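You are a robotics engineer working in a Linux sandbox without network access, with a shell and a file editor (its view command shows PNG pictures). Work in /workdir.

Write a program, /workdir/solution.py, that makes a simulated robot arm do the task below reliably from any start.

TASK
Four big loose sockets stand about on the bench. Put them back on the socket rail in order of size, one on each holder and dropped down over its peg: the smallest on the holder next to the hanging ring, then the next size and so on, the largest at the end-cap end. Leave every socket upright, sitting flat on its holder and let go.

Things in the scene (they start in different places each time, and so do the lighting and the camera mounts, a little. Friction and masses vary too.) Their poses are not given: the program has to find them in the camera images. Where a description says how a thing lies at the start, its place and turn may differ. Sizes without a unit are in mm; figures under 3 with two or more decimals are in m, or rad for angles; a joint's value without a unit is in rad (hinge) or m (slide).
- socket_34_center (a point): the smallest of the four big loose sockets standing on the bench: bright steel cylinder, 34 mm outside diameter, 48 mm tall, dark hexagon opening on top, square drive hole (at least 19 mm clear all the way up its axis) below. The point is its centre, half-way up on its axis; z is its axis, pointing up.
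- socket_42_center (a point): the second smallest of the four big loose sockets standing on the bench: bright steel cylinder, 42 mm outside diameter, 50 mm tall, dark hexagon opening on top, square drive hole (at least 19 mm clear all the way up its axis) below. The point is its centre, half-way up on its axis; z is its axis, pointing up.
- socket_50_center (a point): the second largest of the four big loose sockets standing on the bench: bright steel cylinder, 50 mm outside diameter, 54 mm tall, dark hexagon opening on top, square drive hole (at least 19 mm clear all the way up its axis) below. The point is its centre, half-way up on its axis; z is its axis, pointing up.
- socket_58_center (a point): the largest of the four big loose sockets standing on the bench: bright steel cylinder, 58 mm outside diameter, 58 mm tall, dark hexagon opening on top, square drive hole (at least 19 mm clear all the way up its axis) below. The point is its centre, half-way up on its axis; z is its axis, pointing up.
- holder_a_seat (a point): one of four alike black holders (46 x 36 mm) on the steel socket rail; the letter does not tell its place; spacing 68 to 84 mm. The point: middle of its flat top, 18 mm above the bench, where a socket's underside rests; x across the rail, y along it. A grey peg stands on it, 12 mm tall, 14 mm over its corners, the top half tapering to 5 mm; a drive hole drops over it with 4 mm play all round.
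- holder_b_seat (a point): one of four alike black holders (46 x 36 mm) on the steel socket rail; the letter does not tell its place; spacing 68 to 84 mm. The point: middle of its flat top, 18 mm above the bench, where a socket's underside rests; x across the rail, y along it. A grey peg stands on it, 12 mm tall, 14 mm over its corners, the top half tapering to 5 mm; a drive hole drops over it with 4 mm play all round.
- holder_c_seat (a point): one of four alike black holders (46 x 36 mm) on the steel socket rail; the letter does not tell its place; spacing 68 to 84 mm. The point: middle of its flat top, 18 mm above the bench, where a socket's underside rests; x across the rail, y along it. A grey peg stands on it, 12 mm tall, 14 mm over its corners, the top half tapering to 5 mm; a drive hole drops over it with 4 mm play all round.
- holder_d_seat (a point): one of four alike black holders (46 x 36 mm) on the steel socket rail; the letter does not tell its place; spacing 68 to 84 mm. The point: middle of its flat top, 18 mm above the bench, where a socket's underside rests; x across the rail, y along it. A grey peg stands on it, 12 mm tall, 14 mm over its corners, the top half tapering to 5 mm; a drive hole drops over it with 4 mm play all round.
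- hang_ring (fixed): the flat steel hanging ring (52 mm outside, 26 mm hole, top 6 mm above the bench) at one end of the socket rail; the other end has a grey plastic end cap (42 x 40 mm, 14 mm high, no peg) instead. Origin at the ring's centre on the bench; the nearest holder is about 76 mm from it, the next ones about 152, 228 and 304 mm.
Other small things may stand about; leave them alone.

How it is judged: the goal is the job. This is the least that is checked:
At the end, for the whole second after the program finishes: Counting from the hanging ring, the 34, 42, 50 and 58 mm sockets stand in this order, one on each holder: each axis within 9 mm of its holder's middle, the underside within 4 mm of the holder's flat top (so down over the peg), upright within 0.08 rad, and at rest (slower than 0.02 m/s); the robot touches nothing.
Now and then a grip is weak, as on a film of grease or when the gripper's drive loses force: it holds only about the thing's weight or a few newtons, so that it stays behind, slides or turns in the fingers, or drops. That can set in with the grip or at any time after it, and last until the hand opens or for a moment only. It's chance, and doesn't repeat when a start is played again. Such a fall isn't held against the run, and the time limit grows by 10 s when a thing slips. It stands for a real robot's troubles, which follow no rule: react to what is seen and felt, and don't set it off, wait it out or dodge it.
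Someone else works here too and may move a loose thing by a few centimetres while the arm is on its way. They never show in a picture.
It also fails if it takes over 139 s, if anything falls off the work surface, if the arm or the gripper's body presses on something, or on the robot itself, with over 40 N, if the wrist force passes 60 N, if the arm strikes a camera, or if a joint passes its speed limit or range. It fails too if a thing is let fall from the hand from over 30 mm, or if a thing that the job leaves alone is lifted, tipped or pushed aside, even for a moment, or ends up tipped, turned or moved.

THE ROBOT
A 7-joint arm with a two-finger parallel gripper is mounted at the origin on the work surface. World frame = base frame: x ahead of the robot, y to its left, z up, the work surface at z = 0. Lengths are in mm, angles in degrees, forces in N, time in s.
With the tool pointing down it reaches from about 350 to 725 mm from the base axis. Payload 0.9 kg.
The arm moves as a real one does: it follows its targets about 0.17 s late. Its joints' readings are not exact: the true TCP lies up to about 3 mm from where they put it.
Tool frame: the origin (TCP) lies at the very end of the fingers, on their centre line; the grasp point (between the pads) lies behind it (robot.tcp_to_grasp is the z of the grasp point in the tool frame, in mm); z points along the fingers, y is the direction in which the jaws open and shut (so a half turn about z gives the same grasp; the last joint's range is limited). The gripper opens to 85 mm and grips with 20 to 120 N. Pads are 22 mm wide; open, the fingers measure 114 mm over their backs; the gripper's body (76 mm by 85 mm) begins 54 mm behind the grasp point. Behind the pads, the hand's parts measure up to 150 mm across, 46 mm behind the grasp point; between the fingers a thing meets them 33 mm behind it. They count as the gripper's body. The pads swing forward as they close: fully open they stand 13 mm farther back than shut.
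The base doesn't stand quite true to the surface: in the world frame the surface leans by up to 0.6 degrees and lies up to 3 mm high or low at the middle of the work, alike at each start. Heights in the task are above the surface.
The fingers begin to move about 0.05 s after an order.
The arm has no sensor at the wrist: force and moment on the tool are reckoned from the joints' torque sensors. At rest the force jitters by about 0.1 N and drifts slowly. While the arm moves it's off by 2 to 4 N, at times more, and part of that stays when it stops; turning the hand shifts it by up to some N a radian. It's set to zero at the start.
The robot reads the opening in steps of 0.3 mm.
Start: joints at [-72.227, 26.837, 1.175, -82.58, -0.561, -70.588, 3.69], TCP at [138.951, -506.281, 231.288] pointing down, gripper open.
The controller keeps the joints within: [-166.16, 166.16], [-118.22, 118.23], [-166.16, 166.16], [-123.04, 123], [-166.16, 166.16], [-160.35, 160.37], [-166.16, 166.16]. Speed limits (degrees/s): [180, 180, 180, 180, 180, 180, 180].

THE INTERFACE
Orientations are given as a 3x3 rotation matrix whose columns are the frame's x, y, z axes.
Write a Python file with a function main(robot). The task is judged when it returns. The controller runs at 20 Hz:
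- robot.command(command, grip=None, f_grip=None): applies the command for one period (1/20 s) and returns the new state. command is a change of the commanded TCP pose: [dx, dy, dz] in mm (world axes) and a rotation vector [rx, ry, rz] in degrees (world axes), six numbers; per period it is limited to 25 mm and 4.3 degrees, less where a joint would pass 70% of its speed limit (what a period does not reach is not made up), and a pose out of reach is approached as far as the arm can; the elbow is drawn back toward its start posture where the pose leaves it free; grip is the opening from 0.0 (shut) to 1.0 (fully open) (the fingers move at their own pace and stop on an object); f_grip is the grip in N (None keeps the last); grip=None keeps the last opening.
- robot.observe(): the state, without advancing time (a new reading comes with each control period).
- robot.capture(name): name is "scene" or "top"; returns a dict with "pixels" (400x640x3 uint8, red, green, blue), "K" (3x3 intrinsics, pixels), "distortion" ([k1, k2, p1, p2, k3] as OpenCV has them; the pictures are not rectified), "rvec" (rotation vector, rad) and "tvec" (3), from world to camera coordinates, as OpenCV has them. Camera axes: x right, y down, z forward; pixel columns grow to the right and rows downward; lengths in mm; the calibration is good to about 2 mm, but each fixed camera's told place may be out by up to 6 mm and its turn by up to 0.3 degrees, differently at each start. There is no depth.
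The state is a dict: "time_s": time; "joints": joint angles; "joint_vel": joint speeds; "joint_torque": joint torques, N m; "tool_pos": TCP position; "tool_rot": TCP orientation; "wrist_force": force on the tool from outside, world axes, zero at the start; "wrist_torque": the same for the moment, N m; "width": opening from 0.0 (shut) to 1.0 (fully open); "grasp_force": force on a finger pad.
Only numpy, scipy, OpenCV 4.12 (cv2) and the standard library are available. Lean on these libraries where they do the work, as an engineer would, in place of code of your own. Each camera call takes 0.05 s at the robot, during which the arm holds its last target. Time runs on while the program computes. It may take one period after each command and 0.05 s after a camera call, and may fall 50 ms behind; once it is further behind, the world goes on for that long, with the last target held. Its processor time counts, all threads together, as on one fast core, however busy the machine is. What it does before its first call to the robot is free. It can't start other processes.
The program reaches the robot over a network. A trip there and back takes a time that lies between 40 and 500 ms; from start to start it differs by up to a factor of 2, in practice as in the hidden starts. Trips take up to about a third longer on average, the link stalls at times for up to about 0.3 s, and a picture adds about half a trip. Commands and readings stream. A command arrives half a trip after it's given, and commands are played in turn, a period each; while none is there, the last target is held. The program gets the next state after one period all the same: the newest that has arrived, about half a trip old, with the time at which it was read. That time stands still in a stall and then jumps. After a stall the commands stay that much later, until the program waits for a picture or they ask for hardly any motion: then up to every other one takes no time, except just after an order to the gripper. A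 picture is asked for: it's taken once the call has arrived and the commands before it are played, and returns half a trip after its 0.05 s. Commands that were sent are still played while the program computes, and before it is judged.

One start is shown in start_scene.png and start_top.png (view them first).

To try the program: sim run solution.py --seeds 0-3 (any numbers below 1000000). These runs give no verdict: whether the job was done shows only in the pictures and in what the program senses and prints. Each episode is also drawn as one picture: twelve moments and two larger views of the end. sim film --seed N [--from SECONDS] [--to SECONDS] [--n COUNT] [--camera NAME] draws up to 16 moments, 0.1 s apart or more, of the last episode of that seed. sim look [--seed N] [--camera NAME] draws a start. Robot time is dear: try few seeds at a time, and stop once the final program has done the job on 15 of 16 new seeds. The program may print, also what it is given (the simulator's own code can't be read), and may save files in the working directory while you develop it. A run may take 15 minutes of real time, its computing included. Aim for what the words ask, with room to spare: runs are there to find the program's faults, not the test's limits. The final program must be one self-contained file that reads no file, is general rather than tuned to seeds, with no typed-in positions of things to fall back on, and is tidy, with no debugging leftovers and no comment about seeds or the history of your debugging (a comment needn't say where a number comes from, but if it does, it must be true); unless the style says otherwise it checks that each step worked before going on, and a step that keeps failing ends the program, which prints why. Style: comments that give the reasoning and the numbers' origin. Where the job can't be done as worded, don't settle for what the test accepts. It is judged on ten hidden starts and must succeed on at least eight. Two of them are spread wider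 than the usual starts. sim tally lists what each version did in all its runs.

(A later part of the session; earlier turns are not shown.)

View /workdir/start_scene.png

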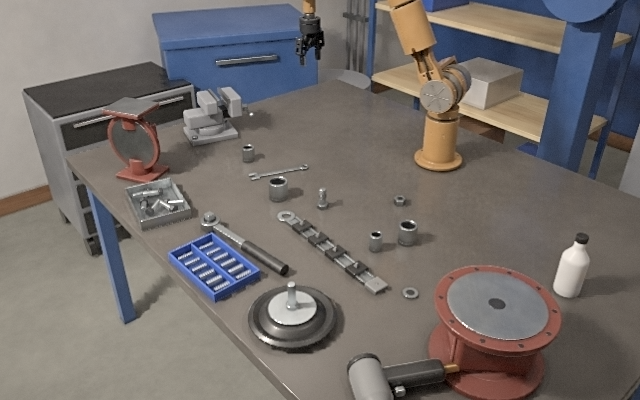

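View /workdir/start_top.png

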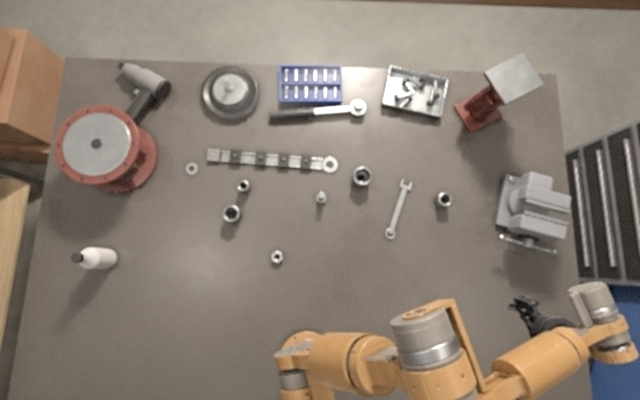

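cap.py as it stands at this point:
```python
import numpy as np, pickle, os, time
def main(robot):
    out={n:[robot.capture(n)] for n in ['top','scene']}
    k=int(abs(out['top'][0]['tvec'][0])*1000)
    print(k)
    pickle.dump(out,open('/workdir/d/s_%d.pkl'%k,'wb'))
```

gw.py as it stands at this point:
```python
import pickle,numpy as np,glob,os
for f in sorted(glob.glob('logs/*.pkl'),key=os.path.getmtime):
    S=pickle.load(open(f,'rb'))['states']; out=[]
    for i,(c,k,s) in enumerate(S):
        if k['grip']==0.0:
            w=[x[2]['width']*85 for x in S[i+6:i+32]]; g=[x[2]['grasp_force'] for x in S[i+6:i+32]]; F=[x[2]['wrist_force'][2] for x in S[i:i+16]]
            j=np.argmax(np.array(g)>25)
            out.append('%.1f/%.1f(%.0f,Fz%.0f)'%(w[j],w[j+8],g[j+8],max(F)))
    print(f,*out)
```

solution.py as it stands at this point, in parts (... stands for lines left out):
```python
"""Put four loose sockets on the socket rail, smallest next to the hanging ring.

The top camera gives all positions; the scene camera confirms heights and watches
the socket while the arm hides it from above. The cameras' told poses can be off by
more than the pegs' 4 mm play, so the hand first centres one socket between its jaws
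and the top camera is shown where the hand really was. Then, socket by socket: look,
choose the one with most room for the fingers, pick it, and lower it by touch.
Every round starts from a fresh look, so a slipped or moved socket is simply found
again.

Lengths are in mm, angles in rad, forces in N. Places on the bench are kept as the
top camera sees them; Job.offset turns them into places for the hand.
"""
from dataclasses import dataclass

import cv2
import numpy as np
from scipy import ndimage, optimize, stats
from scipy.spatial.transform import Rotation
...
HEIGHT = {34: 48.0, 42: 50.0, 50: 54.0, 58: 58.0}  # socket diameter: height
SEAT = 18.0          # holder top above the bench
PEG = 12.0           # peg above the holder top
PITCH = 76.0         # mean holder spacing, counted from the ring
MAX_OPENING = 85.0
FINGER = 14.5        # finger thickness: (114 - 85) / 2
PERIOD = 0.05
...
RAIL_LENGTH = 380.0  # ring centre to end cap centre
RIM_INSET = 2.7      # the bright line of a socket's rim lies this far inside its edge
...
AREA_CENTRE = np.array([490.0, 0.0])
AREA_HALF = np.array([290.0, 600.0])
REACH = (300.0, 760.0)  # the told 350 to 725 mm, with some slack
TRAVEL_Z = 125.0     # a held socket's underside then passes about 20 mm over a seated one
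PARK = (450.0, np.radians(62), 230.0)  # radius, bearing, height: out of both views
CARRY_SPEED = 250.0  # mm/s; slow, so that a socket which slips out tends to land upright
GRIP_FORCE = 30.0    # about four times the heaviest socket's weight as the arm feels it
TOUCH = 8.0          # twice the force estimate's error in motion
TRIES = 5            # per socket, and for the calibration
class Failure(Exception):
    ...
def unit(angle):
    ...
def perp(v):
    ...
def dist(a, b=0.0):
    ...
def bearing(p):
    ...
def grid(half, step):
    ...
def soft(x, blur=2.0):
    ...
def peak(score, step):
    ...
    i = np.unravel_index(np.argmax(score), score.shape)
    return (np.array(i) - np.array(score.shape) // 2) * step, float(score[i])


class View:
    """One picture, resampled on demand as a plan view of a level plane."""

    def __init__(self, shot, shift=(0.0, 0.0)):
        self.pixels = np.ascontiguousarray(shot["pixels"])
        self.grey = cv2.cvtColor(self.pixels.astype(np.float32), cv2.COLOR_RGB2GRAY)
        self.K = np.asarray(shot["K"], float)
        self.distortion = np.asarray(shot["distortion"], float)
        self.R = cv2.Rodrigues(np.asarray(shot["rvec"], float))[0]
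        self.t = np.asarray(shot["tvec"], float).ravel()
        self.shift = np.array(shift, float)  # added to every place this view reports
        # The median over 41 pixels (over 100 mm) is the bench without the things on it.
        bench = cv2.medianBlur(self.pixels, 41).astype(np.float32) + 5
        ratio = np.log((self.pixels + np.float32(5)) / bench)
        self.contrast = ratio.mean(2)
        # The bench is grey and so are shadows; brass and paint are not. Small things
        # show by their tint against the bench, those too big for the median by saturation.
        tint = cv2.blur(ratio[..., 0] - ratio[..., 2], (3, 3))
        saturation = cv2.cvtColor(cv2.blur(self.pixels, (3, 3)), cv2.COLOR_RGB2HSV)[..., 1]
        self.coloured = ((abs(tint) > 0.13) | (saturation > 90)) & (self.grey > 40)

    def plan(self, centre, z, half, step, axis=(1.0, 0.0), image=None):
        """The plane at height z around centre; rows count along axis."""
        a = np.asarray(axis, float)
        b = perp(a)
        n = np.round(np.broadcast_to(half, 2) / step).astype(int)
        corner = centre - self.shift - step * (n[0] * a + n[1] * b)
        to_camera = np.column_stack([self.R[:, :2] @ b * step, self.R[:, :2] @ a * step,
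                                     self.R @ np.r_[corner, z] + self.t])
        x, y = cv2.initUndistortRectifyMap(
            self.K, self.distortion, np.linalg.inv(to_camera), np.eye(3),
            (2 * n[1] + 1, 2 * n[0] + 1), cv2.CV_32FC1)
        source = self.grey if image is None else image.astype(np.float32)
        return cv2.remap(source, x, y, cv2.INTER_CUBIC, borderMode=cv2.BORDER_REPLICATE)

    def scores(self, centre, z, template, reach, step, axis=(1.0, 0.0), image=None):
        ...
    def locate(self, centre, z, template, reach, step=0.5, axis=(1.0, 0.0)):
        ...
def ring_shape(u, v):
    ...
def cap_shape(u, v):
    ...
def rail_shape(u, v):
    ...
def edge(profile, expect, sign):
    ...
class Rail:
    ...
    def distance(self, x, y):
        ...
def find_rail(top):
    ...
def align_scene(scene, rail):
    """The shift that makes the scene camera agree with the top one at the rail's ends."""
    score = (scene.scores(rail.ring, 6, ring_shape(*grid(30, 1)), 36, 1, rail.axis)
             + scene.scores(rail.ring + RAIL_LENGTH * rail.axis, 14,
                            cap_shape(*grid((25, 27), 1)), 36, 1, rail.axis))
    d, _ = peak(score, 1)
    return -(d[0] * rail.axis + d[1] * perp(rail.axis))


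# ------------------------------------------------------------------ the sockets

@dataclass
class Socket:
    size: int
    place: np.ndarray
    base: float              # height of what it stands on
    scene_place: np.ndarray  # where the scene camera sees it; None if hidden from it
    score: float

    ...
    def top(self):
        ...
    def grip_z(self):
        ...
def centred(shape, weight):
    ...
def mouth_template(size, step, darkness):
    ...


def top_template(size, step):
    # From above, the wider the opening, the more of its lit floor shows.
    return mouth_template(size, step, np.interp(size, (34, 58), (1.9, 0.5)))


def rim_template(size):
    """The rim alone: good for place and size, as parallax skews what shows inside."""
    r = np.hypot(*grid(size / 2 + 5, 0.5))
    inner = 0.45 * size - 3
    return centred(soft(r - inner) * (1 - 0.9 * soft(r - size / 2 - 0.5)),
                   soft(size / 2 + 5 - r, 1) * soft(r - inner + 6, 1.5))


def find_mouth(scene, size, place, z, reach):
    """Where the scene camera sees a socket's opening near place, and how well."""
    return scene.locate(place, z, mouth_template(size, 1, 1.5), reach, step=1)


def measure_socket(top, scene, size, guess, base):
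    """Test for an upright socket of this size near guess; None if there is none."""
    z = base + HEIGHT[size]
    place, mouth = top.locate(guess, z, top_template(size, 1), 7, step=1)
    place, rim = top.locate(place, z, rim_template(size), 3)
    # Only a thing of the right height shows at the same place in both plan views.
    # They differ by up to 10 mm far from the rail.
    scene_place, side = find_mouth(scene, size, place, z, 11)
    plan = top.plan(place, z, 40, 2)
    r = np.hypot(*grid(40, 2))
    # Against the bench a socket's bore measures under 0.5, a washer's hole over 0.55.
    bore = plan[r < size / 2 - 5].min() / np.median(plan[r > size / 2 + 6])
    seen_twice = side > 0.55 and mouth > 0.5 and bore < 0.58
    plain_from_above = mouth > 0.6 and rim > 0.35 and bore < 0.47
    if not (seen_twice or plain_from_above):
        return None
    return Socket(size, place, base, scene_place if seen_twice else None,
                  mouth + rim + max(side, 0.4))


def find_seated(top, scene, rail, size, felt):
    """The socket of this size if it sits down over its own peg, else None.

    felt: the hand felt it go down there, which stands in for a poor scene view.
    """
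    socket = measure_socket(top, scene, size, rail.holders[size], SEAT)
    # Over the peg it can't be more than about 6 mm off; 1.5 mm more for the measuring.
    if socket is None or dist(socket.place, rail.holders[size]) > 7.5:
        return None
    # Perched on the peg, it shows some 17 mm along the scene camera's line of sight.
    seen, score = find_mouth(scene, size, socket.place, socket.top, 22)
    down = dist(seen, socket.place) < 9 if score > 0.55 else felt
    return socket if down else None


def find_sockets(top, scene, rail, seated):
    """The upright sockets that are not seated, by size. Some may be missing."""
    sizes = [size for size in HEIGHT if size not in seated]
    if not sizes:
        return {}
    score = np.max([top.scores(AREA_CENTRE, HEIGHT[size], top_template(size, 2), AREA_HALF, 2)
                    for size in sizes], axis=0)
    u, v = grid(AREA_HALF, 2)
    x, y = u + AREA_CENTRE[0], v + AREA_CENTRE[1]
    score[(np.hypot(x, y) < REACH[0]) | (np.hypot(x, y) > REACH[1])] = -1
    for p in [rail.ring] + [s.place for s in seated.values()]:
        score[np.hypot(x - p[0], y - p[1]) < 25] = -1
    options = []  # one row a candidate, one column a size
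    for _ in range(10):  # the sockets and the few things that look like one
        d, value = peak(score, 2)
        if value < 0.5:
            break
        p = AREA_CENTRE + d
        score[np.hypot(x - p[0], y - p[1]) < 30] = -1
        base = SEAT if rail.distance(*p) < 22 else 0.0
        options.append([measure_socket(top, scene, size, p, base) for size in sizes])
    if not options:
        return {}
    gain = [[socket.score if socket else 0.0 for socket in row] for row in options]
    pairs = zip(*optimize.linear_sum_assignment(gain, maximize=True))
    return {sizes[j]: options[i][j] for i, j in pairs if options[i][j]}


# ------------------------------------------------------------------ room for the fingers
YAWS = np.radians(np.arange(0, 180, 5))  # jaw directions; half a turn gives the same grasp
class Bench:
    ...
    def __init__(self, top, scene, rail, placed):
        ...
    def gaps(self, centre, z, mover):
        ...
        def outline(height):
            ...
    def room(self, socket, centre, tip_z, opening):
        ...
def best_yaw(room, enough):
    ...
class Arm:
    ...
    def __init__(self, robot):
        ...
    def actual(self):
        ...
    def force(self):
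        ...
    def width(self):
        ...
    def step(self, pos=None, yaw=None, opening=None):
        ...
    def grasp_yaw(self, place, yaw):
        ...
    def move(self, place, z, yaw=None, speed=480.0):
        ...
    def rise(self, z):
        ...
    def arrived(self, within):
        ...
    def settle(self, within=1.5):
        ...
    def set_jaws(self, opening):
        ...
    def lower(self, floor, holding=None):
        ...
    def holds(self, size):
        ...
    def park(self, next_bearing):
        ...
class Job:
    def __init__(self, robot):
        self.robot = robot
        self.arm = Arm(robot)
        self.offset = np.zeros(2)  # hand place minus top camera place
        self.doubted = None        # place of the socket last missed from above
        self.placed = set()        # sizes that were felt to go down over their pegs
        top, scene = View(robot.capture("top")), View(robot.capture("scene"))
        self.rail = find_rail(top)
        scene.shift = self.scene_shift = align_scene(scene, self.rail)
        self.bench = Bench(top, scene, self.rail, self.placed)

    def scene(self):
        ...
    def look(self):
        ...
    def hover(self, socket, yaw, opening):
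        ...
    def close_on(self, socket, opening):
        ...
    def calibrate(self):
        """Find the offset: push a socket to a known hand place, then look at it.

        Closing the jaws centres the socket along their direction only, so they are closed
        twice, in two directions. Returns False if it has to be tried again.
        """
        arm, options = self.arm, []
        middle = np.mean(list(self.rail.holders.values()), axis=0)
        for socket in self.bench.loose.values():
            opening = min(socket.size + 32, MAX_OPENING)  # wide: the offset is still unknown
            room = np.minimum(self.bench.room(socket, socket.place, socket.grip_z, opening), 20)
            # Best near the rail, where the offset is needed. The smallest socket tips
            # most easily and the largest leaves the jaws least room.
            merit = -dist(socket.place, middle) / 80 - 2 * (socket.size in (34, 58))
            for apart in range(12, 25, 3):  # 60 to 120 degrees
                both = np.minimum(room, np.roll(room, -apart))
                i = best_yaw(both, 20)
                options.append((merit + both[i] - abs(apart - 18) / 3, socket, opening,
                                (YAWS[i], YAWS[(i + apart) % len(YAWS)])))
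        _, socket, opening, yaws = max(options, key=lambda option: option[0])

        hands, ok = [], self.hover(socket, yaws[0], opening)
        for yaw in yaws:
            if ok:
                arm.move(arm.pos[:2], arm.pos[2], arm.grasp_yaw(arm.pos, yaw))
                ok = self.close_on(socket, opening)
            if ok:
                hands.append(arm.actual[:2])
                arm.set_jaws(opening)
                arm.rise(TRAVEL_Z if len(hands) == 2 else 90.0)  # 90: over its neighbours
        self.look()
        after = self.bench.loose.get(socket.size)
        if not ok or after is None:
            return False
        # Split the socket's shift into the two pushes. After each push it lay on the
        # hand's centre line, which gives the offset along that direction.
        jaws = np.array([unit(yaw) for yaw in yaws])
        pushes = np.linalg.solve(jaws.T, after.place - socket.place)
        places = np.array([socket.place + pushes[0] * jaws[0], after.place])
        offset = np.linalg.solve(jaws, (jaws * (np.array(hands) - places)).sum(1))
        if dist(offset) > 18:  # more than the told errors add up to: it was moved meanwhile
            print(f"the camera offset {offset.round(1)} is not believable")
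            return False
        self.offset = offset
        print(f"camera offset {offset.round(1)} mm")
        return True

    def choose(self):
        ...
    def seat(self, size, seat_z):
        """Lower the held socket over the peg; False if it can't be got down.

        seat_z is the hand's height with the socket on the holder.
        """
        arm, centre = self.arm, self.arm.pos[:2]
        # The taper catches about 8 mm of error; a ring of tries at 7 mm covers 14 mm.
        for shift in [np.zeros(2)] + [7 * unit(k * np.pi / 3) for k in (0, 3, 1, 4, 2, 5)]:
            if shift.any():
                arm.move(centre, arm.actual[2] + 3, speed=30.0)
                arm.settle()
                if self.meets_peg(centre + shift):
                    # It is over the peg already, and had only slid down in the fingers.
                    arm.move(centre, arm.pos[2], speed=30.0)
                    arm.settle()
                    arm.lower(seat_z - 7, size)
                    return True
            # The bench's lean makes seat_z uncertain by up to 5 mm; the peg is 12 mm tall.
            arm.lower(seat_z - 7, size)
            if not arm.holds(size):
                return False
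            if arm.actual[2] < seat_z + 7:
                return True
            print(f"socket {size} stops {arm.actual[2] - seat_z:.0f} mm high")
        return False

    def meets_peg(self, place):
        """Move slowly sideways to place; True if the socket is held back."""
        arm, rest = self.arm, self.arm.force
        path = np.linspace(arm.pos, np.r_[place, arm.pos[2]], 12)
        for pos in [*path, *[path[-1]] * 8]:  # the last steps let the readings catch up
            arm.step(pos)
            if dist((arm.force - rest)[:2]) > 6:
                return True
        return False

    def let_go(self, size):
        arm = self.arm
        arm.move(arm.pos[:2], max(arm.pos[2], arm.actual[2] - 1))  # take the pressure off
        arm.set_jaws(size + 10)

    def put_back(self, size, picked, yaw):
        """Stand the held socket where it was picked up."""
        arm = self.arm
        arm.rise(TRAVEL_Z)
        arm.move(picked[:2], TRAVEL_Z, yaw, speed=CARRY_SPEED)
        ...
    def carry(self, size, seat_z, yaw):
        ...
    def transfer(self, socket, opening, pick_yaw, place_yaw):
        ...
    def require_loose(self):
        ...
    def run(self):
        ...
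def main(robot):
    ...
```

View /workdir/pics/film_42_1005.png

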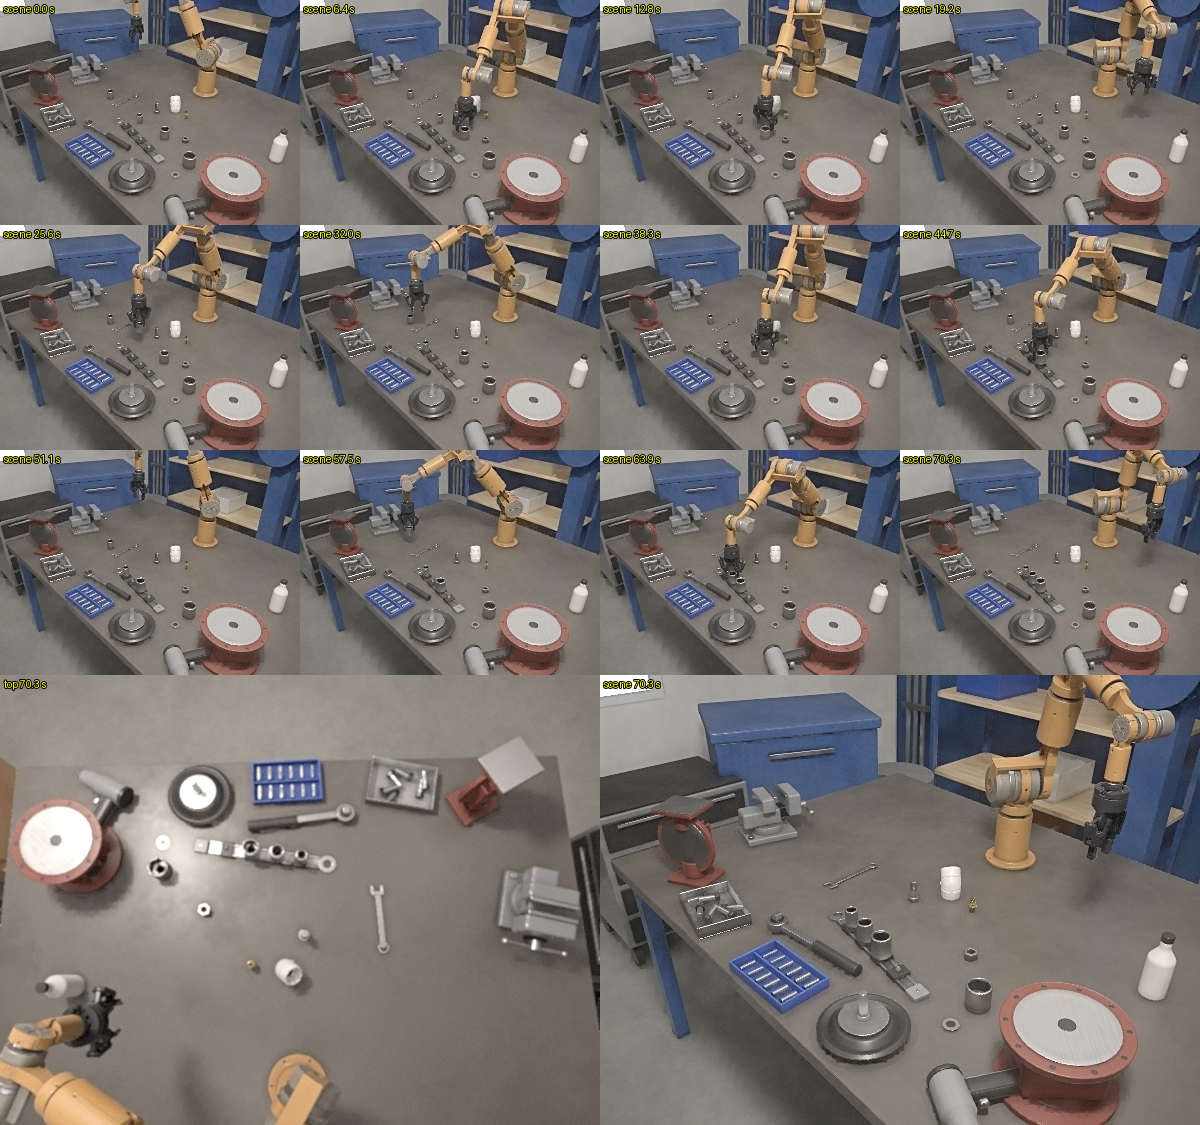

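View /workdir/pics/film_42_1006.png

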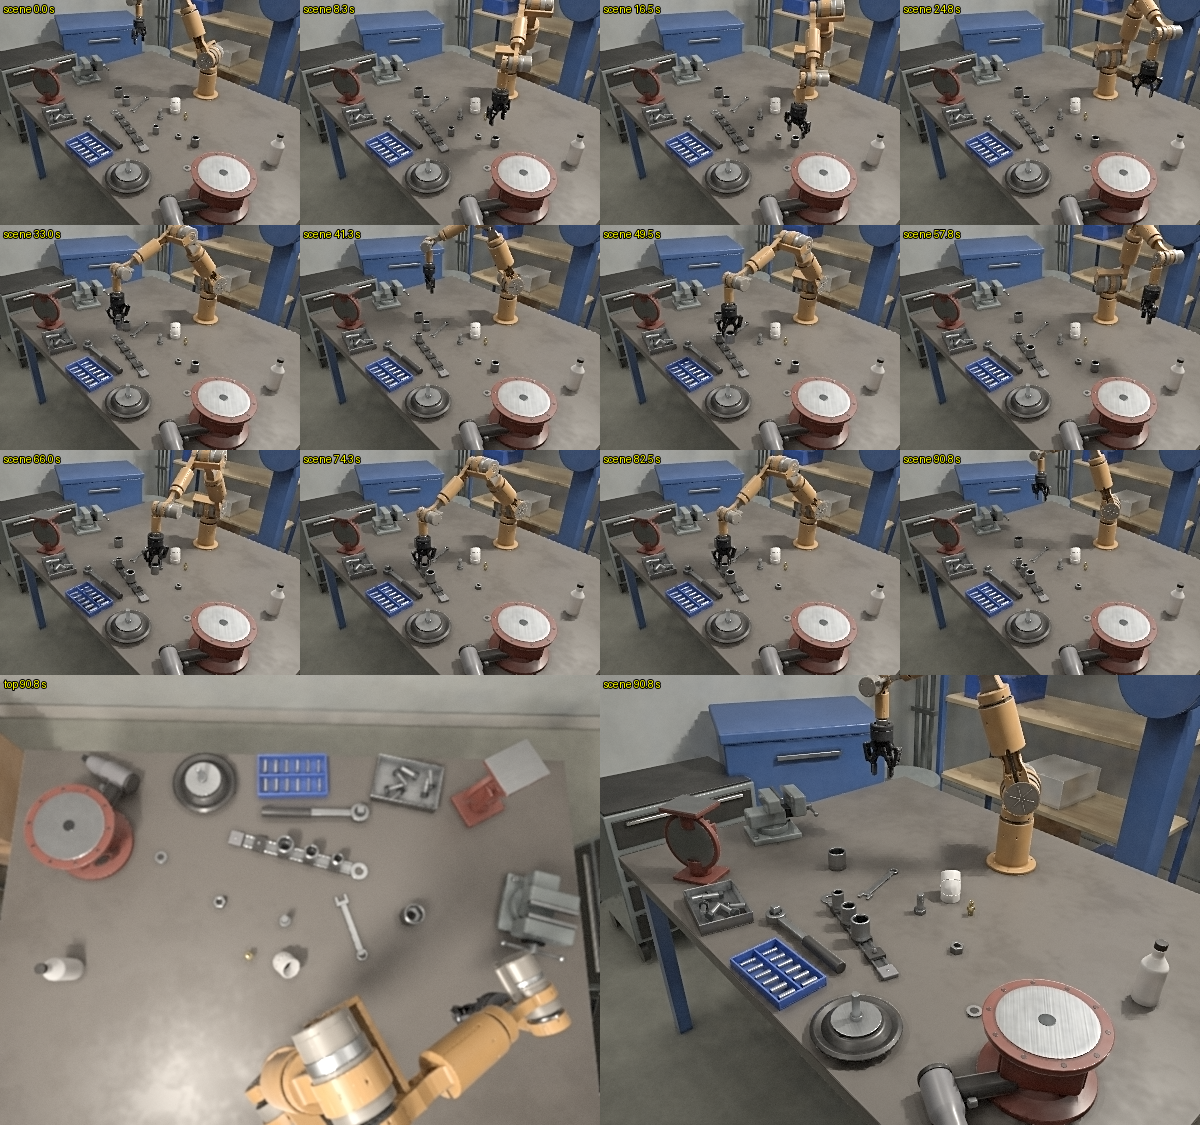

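```bash
cd /workdir; sim run cap.py --seeds 1005-1006 > cap.log;  sim run cap.py --seeds 100-139 >> cap.log; python3 - <<'E'
import re,os
t=open('cap.log').read()
for s,k in re.findall(r'seed (\d+): ran.*?printed:\s+(\d+)',t,re.S): os.rename(f'd/s_{k}.pkl',f'd/seed{int(s):02d}.pkl')
E
cat > t13.py <<'E'
import pickle,glob,os
from solution import *
np.set_printoptions(precision=2,suppress=True,linewidth=200)
T=[]
for f in sorted(glob.glob('d/seed*.pkl')):
    d=pickle.load(open(f,'rb')); top,sc=View(d['top'][0]),View(d['scene'][0])
    rail=find_rail(top); sc.shift=align_scene(sc,rail); B=Bench(top,sc,rail,set())
    if len(B.loose)<4 or B.seated or min(s.score for s in B.sockets)<1.8:
        print(f,sc.shift,[(k,s.place.round().tolist(),round(s.score,2),s.scene_place is not None) for k,s in B.loose.items()])
        T.append(np.hstack([v.plan(np.array([500.,0]),56,(200,520),1.2) for v in (top,sc)]))
cv2.imwrite('v0.png',np.vstack(T[:7]).clip(0,255).astype('u1'))
E
OMP_NUM_THREADS=1 python3 t13.py
```

View /workdir/v0.png

```text
d/seed00.pkl [14.1   1.07] [(50, [444.0, 174.0], 2.13, True), (58, [602.0, -246.0], 2.14, True), (42, [455.0, -66.0], 2.02, True), (34, [544.0, 448.0], 1.7, False)]
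d/seed1005.pkl [-11.52  -2.07] [(34, [536.0, -24.0], 1.96, True), (50, [534.0, 162.0], 1.97, True), (42, [492.0, -348.0], 1.92, True)]
d/seed1006.pkl [ -0.46 -10.19] [(34, [540.0, 113.0], 2.03, True), (42, [460.0, 310.0], 2.0, True), (50, [474.0, -224.0], 1.85, True)]
d/seed113.pkl [7.07 0.02] [(34, [554.0, 428.0], 1.7, False), (50, [428.0, -168.0], 2.03, True), (42, [573.0, 62.0], 2.06, True), (58, [558.0, -328.0], 1.94, True)]
d/seed119.pkl [ 4.69 12.16] [(50, [441.0, -236.0], 1.97, True), (34, [406.0, 174.0], 2.04, True), (58, [516.0, 28.0], 2.03, True), (42, [476.0, 459.0], 1.6, False)]
d/seed16.pkl [-13.71 -24.16] [(42, [381.0, 268.0], 2.16, True), (58, [373.0, -207.0], 1.79, True), (50, [382.0, -412.0], 1.98, True), (34, [395.0, 164.0], 2.01, True)]
```

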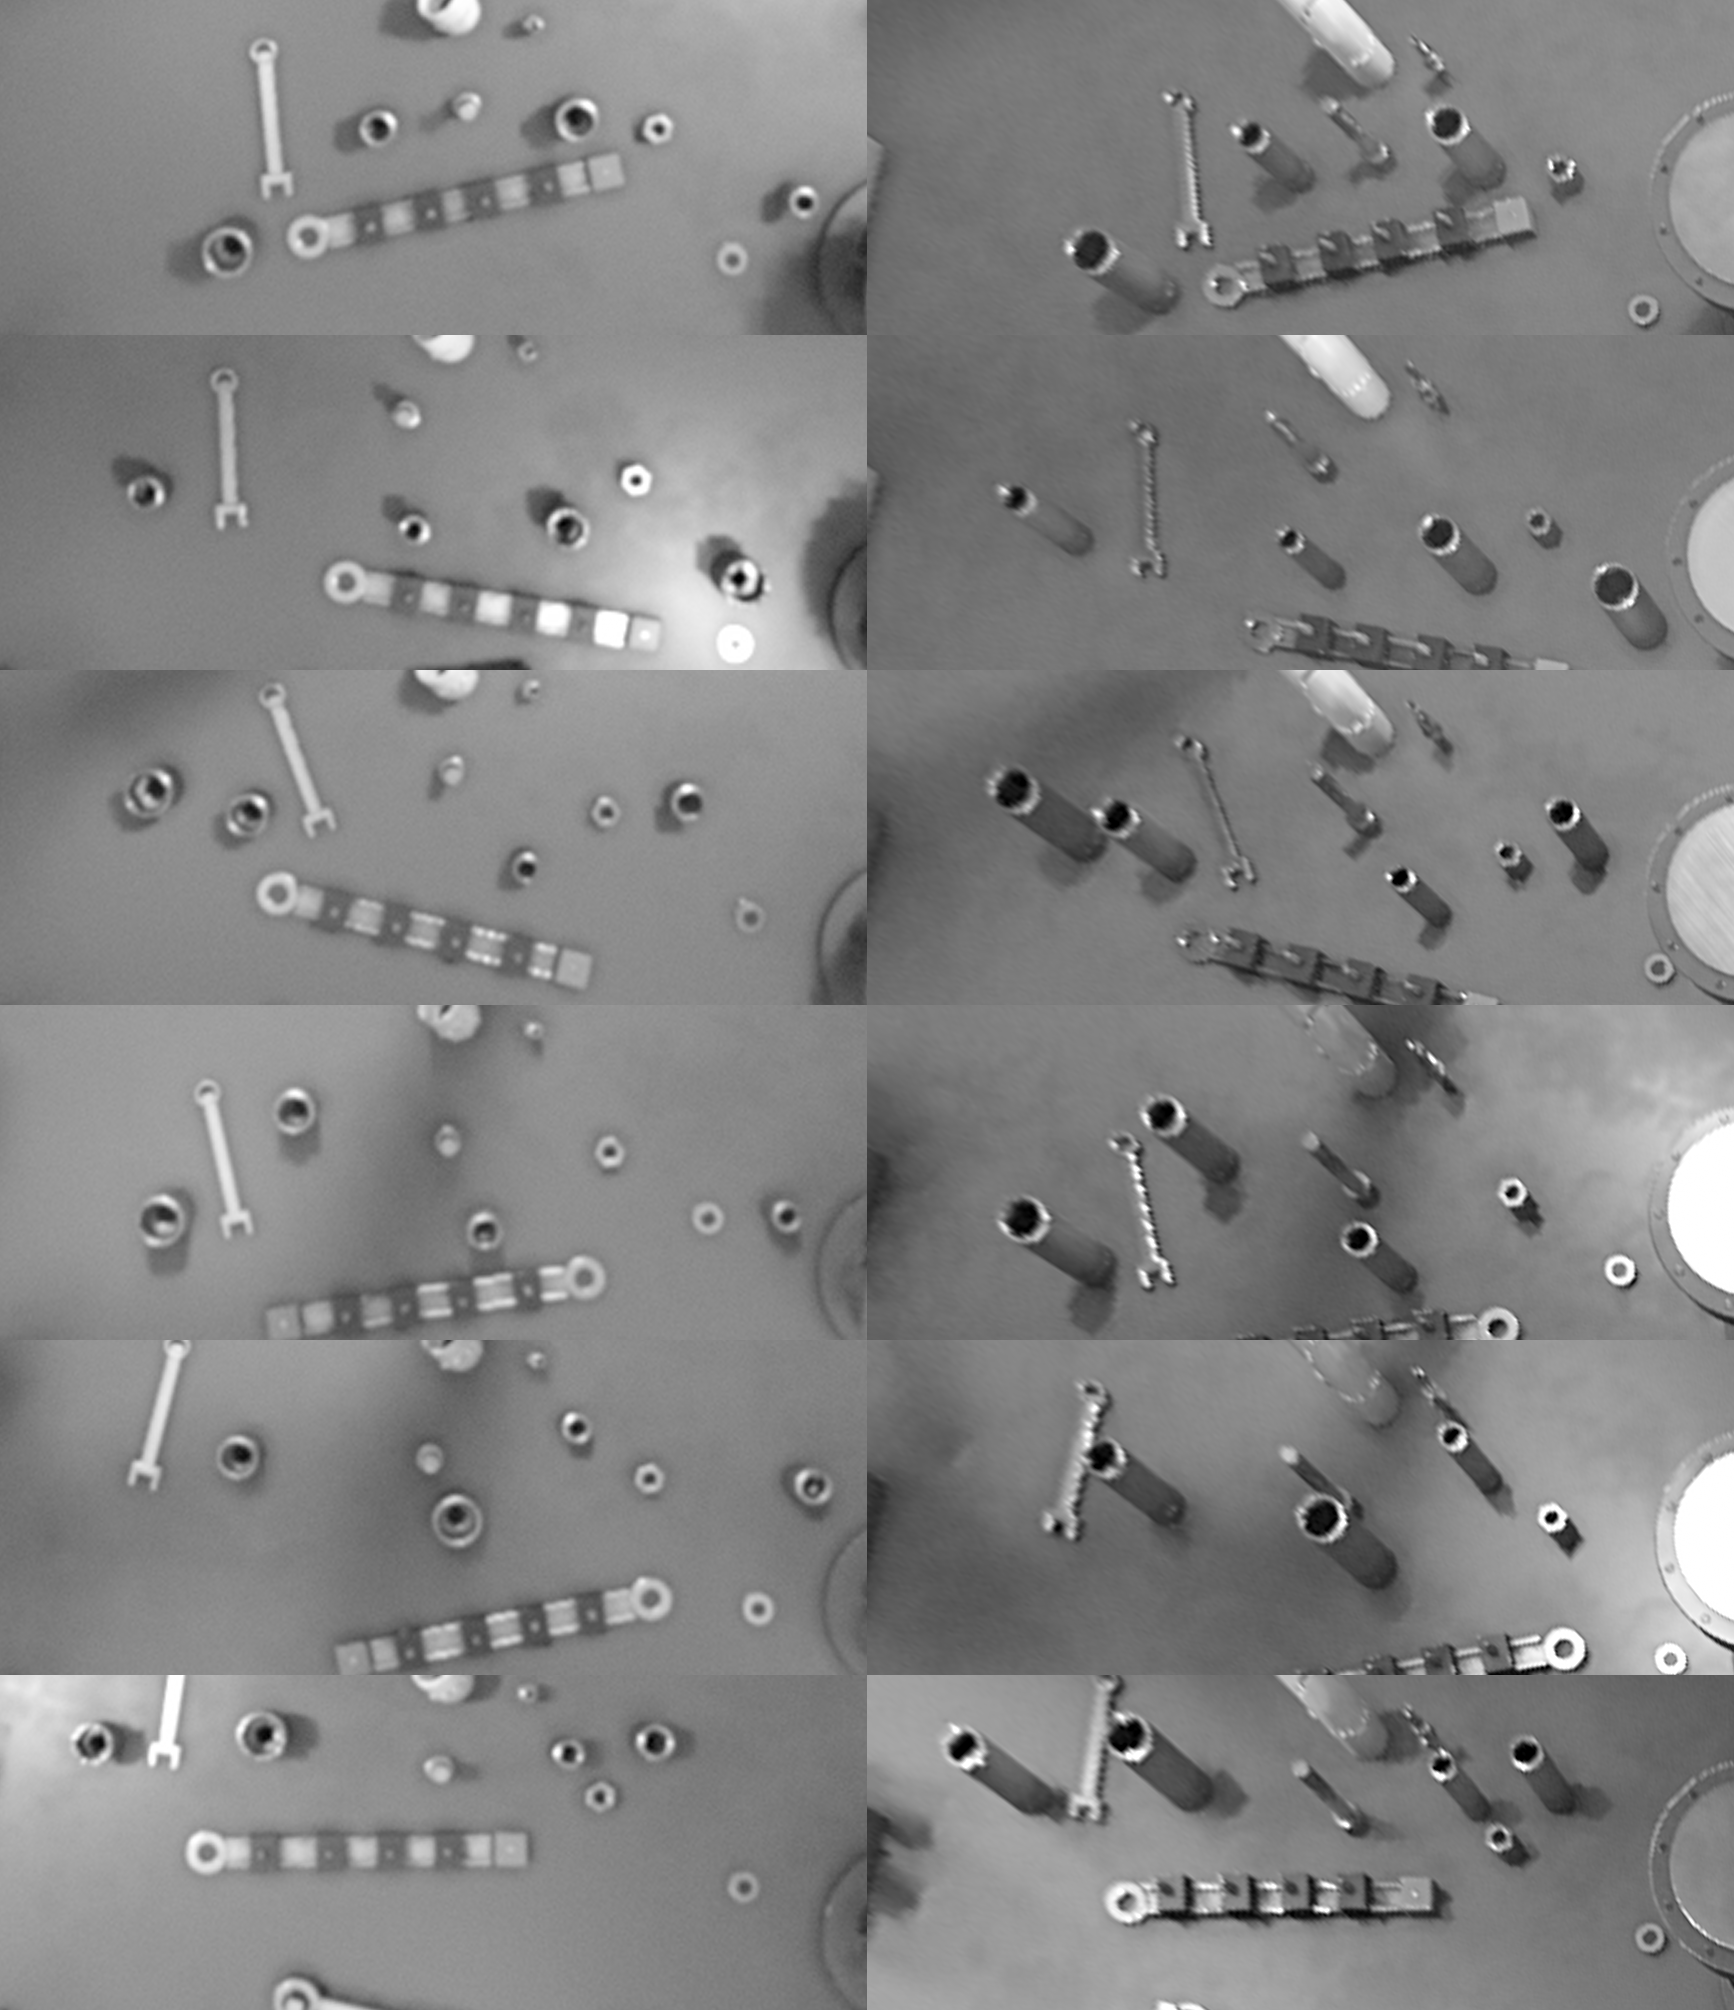

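```bash
cd /workdir; python3 - <<'E'
s=open('solution.py').read()
def rep(a,b,n=1):
    global s
    assert s.count(a)==n,(a,s.count(a))
    s=s.replace(a,b)
rep("def __init__(self, shot, shift=(0.0, 0.0)):","def __init__(self, shot, shift=None):")
rep("        self.shift = np.array(shift, float)  # added to every place this view reports\n","""        # [1, x, y] @ shift is added to every place this view reports.
        self.shift = np.zeros((3, 2)) if shift is None else shift
""")
rep("corner = centre - self.shift - step","corner = centre - np.r_[1, centre] @ self.shift - step")
rep("    return -(d[0] * rail.axis + d[1] * perp(rail.axis))\n",'''    return np.array([-(d[0] * rail.axis + d[1] * perp(rail.axis)), (0, 0), (0, 0)])


def refine_alignment(rail, sockets):
    """What to add to that shift so that the cameras agree all over the bench.

    The mismatch grows by up to 2 mm in 100 mm, and a sighting is good to about 1 mm.
    The last two rows keep the slopes small where the sockets don't determine them.
    """
    twice = [s for s in sockets if s.from_above and s.scene_place is not None]
    middle = rail.ring + rail.axis * RAIL_LENGTH / 2
    rows = [np.r_[1, s.place] for s in twice] + [0.5 * np.r_[1, middle], (0, 60, 0), (0, 0, 60)]
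    errors = [s.place - s.scene_place for s in twice] + [(0, 0)] * 3
    return np.linalg.lstsq(np.array(rows), np.array(errors), rcond=None)[0]
''')
rep('''    score: float
''','''    from_above: bool         # False if place comes from the scene camera instead
    score: float
''')
a=s.index('def measure_socket'); b=s.index('def find_seated')
s=s[:a]+'''def bore_shade(top, size, place, z):
    """The darkest spot in an opening, against the bench round it.

    A socket's bore measures under 0.5, a washer's hole over 0.55.
    """
    plan, r = top.plan(place, z, 40, 2), np.hypot(*grid(40, 2))
    return plan[r < size / 2 - 5].min() / np.median(plan[r > size / 2 + 6])


def measure_socket(top, scene, size, guess, base):
    """Test for an upright socket of this size near guess; None if there is none."""
    z = base + HEIGHT[size]
    place, mouth = top.locate(guess, z, top_template(size, 1), 7, step=1)
    place, rim = top.locate(place, z, rim_template(size), 3)
    bore = bore_shade(top, size, place, z)
    # Only a thing of the right height shows at the same place in both plan views.
    # Before the alignment is refined they differ by up to 10 mm far from the rail.
    scene_place, side = find_mouth(scene, size, place, z, 11)
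    if side > 0.55 and mouth > 0.55 and bore < 0.58:
        return Socket(size, place, base, scene_place, True, mouth + rim + side)
    # Glare on its shiny floor can spoil the view from above, but not from the side...
    scene_place, side = find_mouth(scene, size, guess, z, 11)
    if side > 0.68 and bore_shade(top, size, scene_place, z) < 0.58:
        return Socket(size, scene_place, base, scene_place, False, 2 * side)
    # ...and a big thing can hide it from the side. A nut scores under 0.6 as a mouth.
    if mouth > 0.6 and rim > 0.35 and bore < 0.47:
        return Socket(size, place, base, None, True, mouth + rim + 0.4)
    return None


'''+s[b:]
a=s.index('    score = np.max([top.scores(AREA'); b=s.index('    if not options:\n        return {}')
s=s[:a]+'''    u, v = grid(AREA_HALF, 2)
    x, y = u + AREA_CENTRE[0], v + AREA_CENTRE[1]
    free = (np.hypot(x, y) > REACH[0]) & (np.hypot(x, y) < REACH[1])
    for p in [rail.ring] + [s.place for s in seated.values()]:
        free &= np.hypot(x - p[0], y - p[1]) > 25
    options = []  # one row a candidate, one column a size
    for view, template, least in ((top, top_template, 0.55), (scene, side_template, 0.65)):
        score = np.max([view.scores(AREA_CENTRE, HEIGHT[size], template(size, 2), AREA_HALF, 2)
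                        for size in sizes], axis=0)
        for _ in range(8):  # the sockets and the few things that look like one
            d, value = peak(score * free, 2)
            if value < least:
                break
            p = AREA_CENTRE + d
            base = SEAT if rail.distance(*p) < 22 else 0.0
            row = [measure_socket(top, scene, size, p, base) for size in sizes]
            near = np.hypot(x - p[0], y - p[1]) < 30
            score[near] = 0
            if any(row):
                options.append(row)
                free &= ~near
'''+s[b:]
rep('''def rim_template''','''def side_template(size, step):
    # From the side only the dark inner wall shows.
    return mouth_template(size, step, 1.5)


def rim_template''')
rep("mouth_template(size, 1, 1.5), reach","side_template(size, 1), reach")
rep('''        scene.shift = self.scene_shift = align_scene(scene, self.rail)
''','''        scene.shift = align_scene(scene, self.rail)
        scene.shift += refine_alignment(self.rail, Bench(top, scene, self.rail, ()).sockets)
        self.scene_shift = scene.shift
''')
rep('''            merit = -dist(socket.place, middle) / 80 - 2 * (socket.size in (34, 58))
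''','''            merit = (-dist(socket.place, middle) / 80 - 2 * (socket.size in (34, 58))
                     - 20 * (not socket.from_above))
''')
rep('''            # Best near the rail, where the offset is needed. The smallest socket tips
            # most easily and the largest leaves the jaws least room.''','''            # Best near the rail, where the offset is needed, and well seen from above.
            # The smallest socket tips most easily; the largest leaves the jaws least room.''')
rep('''The top camera gives all positions; the scene camera confirms heights and watches
the socket while the arm hides it from above. The cameras' told poses can be off by
more than the pegs' 4 mm play, so the hand first centres one socket between its jaws
and the top camera is shown where the hand really was. Then, socket by socket: look,
choose the one with most room for the fingers, pick it, and lower it by touch.
Every round starts from a fresh look, so a slipped or moved socket is simply found
again.
''','''The top camera gives the positions; the scene camera confirms heights and stands in
when the arm or glare hides a socket from above. The cameras' told poses can be off
by more than the pegs' 4 mm play, so the hand first centres one socket between its
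jaws, which shows the top camera where the hand really was. Then, socket by socket:
look, choose the one with most room for the fingers, pick it, and lower it by touch.
Every round starts from a fresh look, so a slipped or moved socket is found again as
long as it stands upright. A toppled socket is not stood up: the program says so.
''')
a=s.index("        arm, centre = self.arm, self.arm.pos[:2]"); b=s.index("    def let_go")
s=s[:a]+'''        arm, centre = self.arm, self.arm.pos[:2]
        # The taper catches about 8 mm of error; a ring of tries at 7 mm covers 14 mm.
        shifts = [np.zeros(2)] + [7 * unit(k * np.pi / 3) for k in (0, 3, 1, 4, 2, 5)]
        for attempt, shift in enumerate(shifts):
            if attempt:
                arm.move(centre + shift, arm.pos[2], speed=30.0)
                arm.settle()
            arm.lower(seat_z - 7, size)
            if not arm.holds(size):
                return False
            # The bench's lean makes seat_z uncertain by about 5 mm; the peg is 12 mm tall.
            if arm.actual[2] < seat_z + 7:
                return True
            print(f"socket {size} stops {arm.actual[2] - seat_z:.0f} mm high")
            arm.move(arm.pos[:2], arm.actual[2] + 2, speed=30.0)
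            arm.settle()
            if attempt == 0 and self.round_peg():
                # It is down after all, and had only slid lower in the fingers.
                arm.lower(seat_z - 7, size)
                return True
        return False

    def round_peg(self):
        """Feel sideways and come back: True if the peg is inside the held socket.

        12 mm is more than the hole's whole play. As in Arm.lower, the target stays within
        5 mm of the reading.
        """
        arm, start, rest = self.arm, self.arm.pos, self.arm.force
        caught = False
        for _ in range(50):
            caught = dist((arm.force - rest)[:2]) > 6
            if caught or dist(arm.actual[:2], start[:2]) > 11:
                break
            go = dist(arm.pos, start) < 12 and dist(arm.pos, arm.actual) < 4.4
            arm.step(arm.pos + go * 0.6 * np.r_[unit(arm.yaw), 0])
        arm.move(start[:2], start[2], speed=30.0)
        arm.settle()
        return caught

'''+s[b:]
open('solution.py','w').write(s)
E
cat > t13.py <<'E'
import pickle,glob,os,time
from solution import *
import solution
np.set_printoptions(precision=1,suppress=True,linewidth=200)
ms=solution.measure_socket; E=[];M=[];TT=[]
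for f in sorted(glob.glob('d/seed*.pkl')):
    d=pickle.load(open(f,'rb')); top,sc=View(d['top'][0]),View(d['scene'][0])
    rail=find_rail(top); s0=sc.shift=align_scene(sc,rail); S=Bench(top,sc,rail,()).sockets
    for s in S:
        if s.from_above and s.scene_place is not None:
            E.append(dist(s.place-s.scene_place-np.r_[1,s.place]@refine_alignment(rail,[o for o in S if o is not s])))
    sc.shift=s0+refine_alignment(rail,S)
    got=[]
    def m(*a):
        r=ms(*a); got.append(r); return r
    solution.measure_socket=m; t=time.time(); B=Bench(top,sc,rail,()); TT.append(time.time()-t); solution.measure_socket=ms
    false=[(r.size,r.place.round().tolist(),round(r.score,2),r.from_above,r.scene_place is not None) for r in got if r and min(dist(r.place,s.place) for s in B.sockets)>20]
    for s in B.sockets:
        M.append(s.score-max([r.score for r in got if r and r.size!=s.size and dist(r.place,s.place)<20],default=0))
        if M[-1]<.1: print('  margin',f,s.size,M[-1])
    if len(B.loose)<4 or B.seated or false or min(s.score for s in B.sockets)<1.8:
        print(f,false,[(k,s.place.round().tolist(),round(s.score,2),s.from_above,s.scene_place is not None) for k,s in B.loose.items() if s.score<1.8],len(B.loose))
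    # glare everywhere: would the scene camera alone give the same answer?
    tt=solution.top_template; solution.top_template=lambda size,step:np.random.RandomState(0).randn(*tt(size,step).shape)
    L=find_sockets(top,sc,rail,{}); solution.top_template=tt
    bad=[k for k,s in B.loose.items() if s.scene_place is not None and (k not in L or dist(L[k].place,s.place)>4)]
    if bad: print('   scene-only misses',f,bad)
print('leave-one-out scene place error',np.percentile(E,[50,90,99,100]),'time',np.mean(TT))
for f in sorted(glob.glob('logs/*.pkl')):
    sh=pickle.load(open(f,'rb'))['shots']; rail=None; o=[]
    for k,(n,t,r) in enumerate(sh):
        if n!='top': continue
        top,sc=View(r),View(sh[k+1][2])
        if rail is None: rail=find_rail(top); sc.shift=align_scene(sc,rail); shift=sc.shift+refine_alignment(rail,Bench(top,sc,rail,()).sockets)
        sc.shift=shift; B=Bench(top,sc,rail,()); o.append('%d+%d'%(len(B.seated),len(B.loose)))
    print(f,*o)
E
OMP_NUM_THREADS=1 python3 t13.py
```

```text
d/seed00.pkl [] [(34, [544.0, 448.0], 1.7, True, False)] 4
d/seed02.pkl [(50, [516.0, 545.0], 1.79, False, True), (58, [520.0, 548.0], 1.44, False, True)] [] 4
   scene-only misses d/seed02.pkl [58]
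d/seed03.pkl [(50, [509.0, 561.0], 1.78, False, True), (58, [513.0, 564.0], 1.51, False, True)] [] 4
   scene-only misses d/seed03.pkl [50]
d/seed1005.pkl [] [(58, [599.0, 374.0], 1.64, False, True)] 4
d/seed1006.pkl [(34, [470.0, 210.0], 1.43, True, False)] [(58, [447.0, -343.0], 1.68, False, True)] 4
d/seed104.pkl [(34, [479.0, 270.0], 1.45, True, False), (42, [606.0, 2.0], 1.42, False, True)] [] 4
   scene-only misses d/seed105.pkl [42]
d/seed107.pkl [(58, [517.0, 544.0], 1.36, False, True)] [] 4
d/seed11.pkl [(58, [499.0, 565.0], 1.53, False, True)] [] 4
d/seed111.pkl [(58, [541.0, 536.0], 1.51, False, True)] [] 4
d/seed113.pkl [] [(34, [554.0, 428.0], 1.7, True, False)] 4
d/seed114.pkl [(50, [548.0, 531.0], 1.79, False, True), (58, [552.0, 534.0], 1.54, False, True)] [] 4
   scene-only misses d/seed114.pkl [50]
d/seed116.pkl [(58, [509.0, 566.0], 1.57, False, True)] [] 4
d/seed119.pkl [] [(42, [476.0, 459.0], 1.6, True, False)] 4
d/seed126.pkl [(50, [527.0, 543.0], 1.81, False, True), (58, [530.0, 546.0], 1.53, False, True)] [] 4
   scene-only misses d/seed126.pkl [50]
d/seed129.pkl [(58, [506.0, 554.0], 1.5, False, True)] [] 4
   scene-only misses d/seed129.pkl [34]
d/seed130.pkl [(50, [509.0, 561.0], 1.81, False, True), (58, [513.0, 563.0], 1.52, False, True)] [] 4
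   scene-only misses d/seed130.pkl [50]
d/seed132.pkl [] [(34, [488.0, -317.0], 1.7, True, False)] 4
d/seed133.pkl [(58, [504.0, 549.0], 1.52, False, True)] [] 4
   scene-only misses d/seed139.pkl [34]
   scene-only misses d/seed15.pkl [34]
  margin d/seed16.pkl 58 0.0024597644805908203
d/seed16.pkl [] [(58, [373.0, -207.0], 1.79, True, True)] 4
d/seed17.pkl [(58, [496.0, 557.0], 1.52, False, True)] [] 4
d/seed19.pkl [] [(58, [595.0, 277.0], 1.67, False, True)] 4
d/seed20.pkl [(50, [744.0, -155.0], 1.45, False, True)] [] 4
leave-one-out scene place error [1.1 2.4 3.6 4.5] time 0.5859715901315212
logs/1079.pkl 0+4 0+4 1+3 2+2 3+1 4+0
logs/11251.pkl 0+4 0+4 0+4 1+3 1+3 1+3 2+2 3+1 4+0
logs/1433.pkl 0+4 0+4 1+3 2+2 3+1 4+0
logs/19356.pkl 0+4 0+4 0+4 0+4 0+3 0+2 1+1 2+0 2+0 2+0
logs/20532.pkl 0+4 0+4 1+3 2+2 3+1 4+0
logs/23625.pkl 0+4 0+4 1+3 2+2 2+2 3+1 3+1 4+0
logs/2691.pkl 0+4 0+4 1+3 2+2 3+1 4+0
logs/291.pkl 0+4 0+4 0+4 1+3 2+2 3+1 4+0
logs/39640.pkl 0+4 0+4 1+3 2+2 3+1 4+0
logs/44833.pkl 0+4 0+4 1+3 2+2 3+1 4+0
logs/46138.pkl 0+4 0+4 1+3 1+3 2+2 3+1 4+0
```

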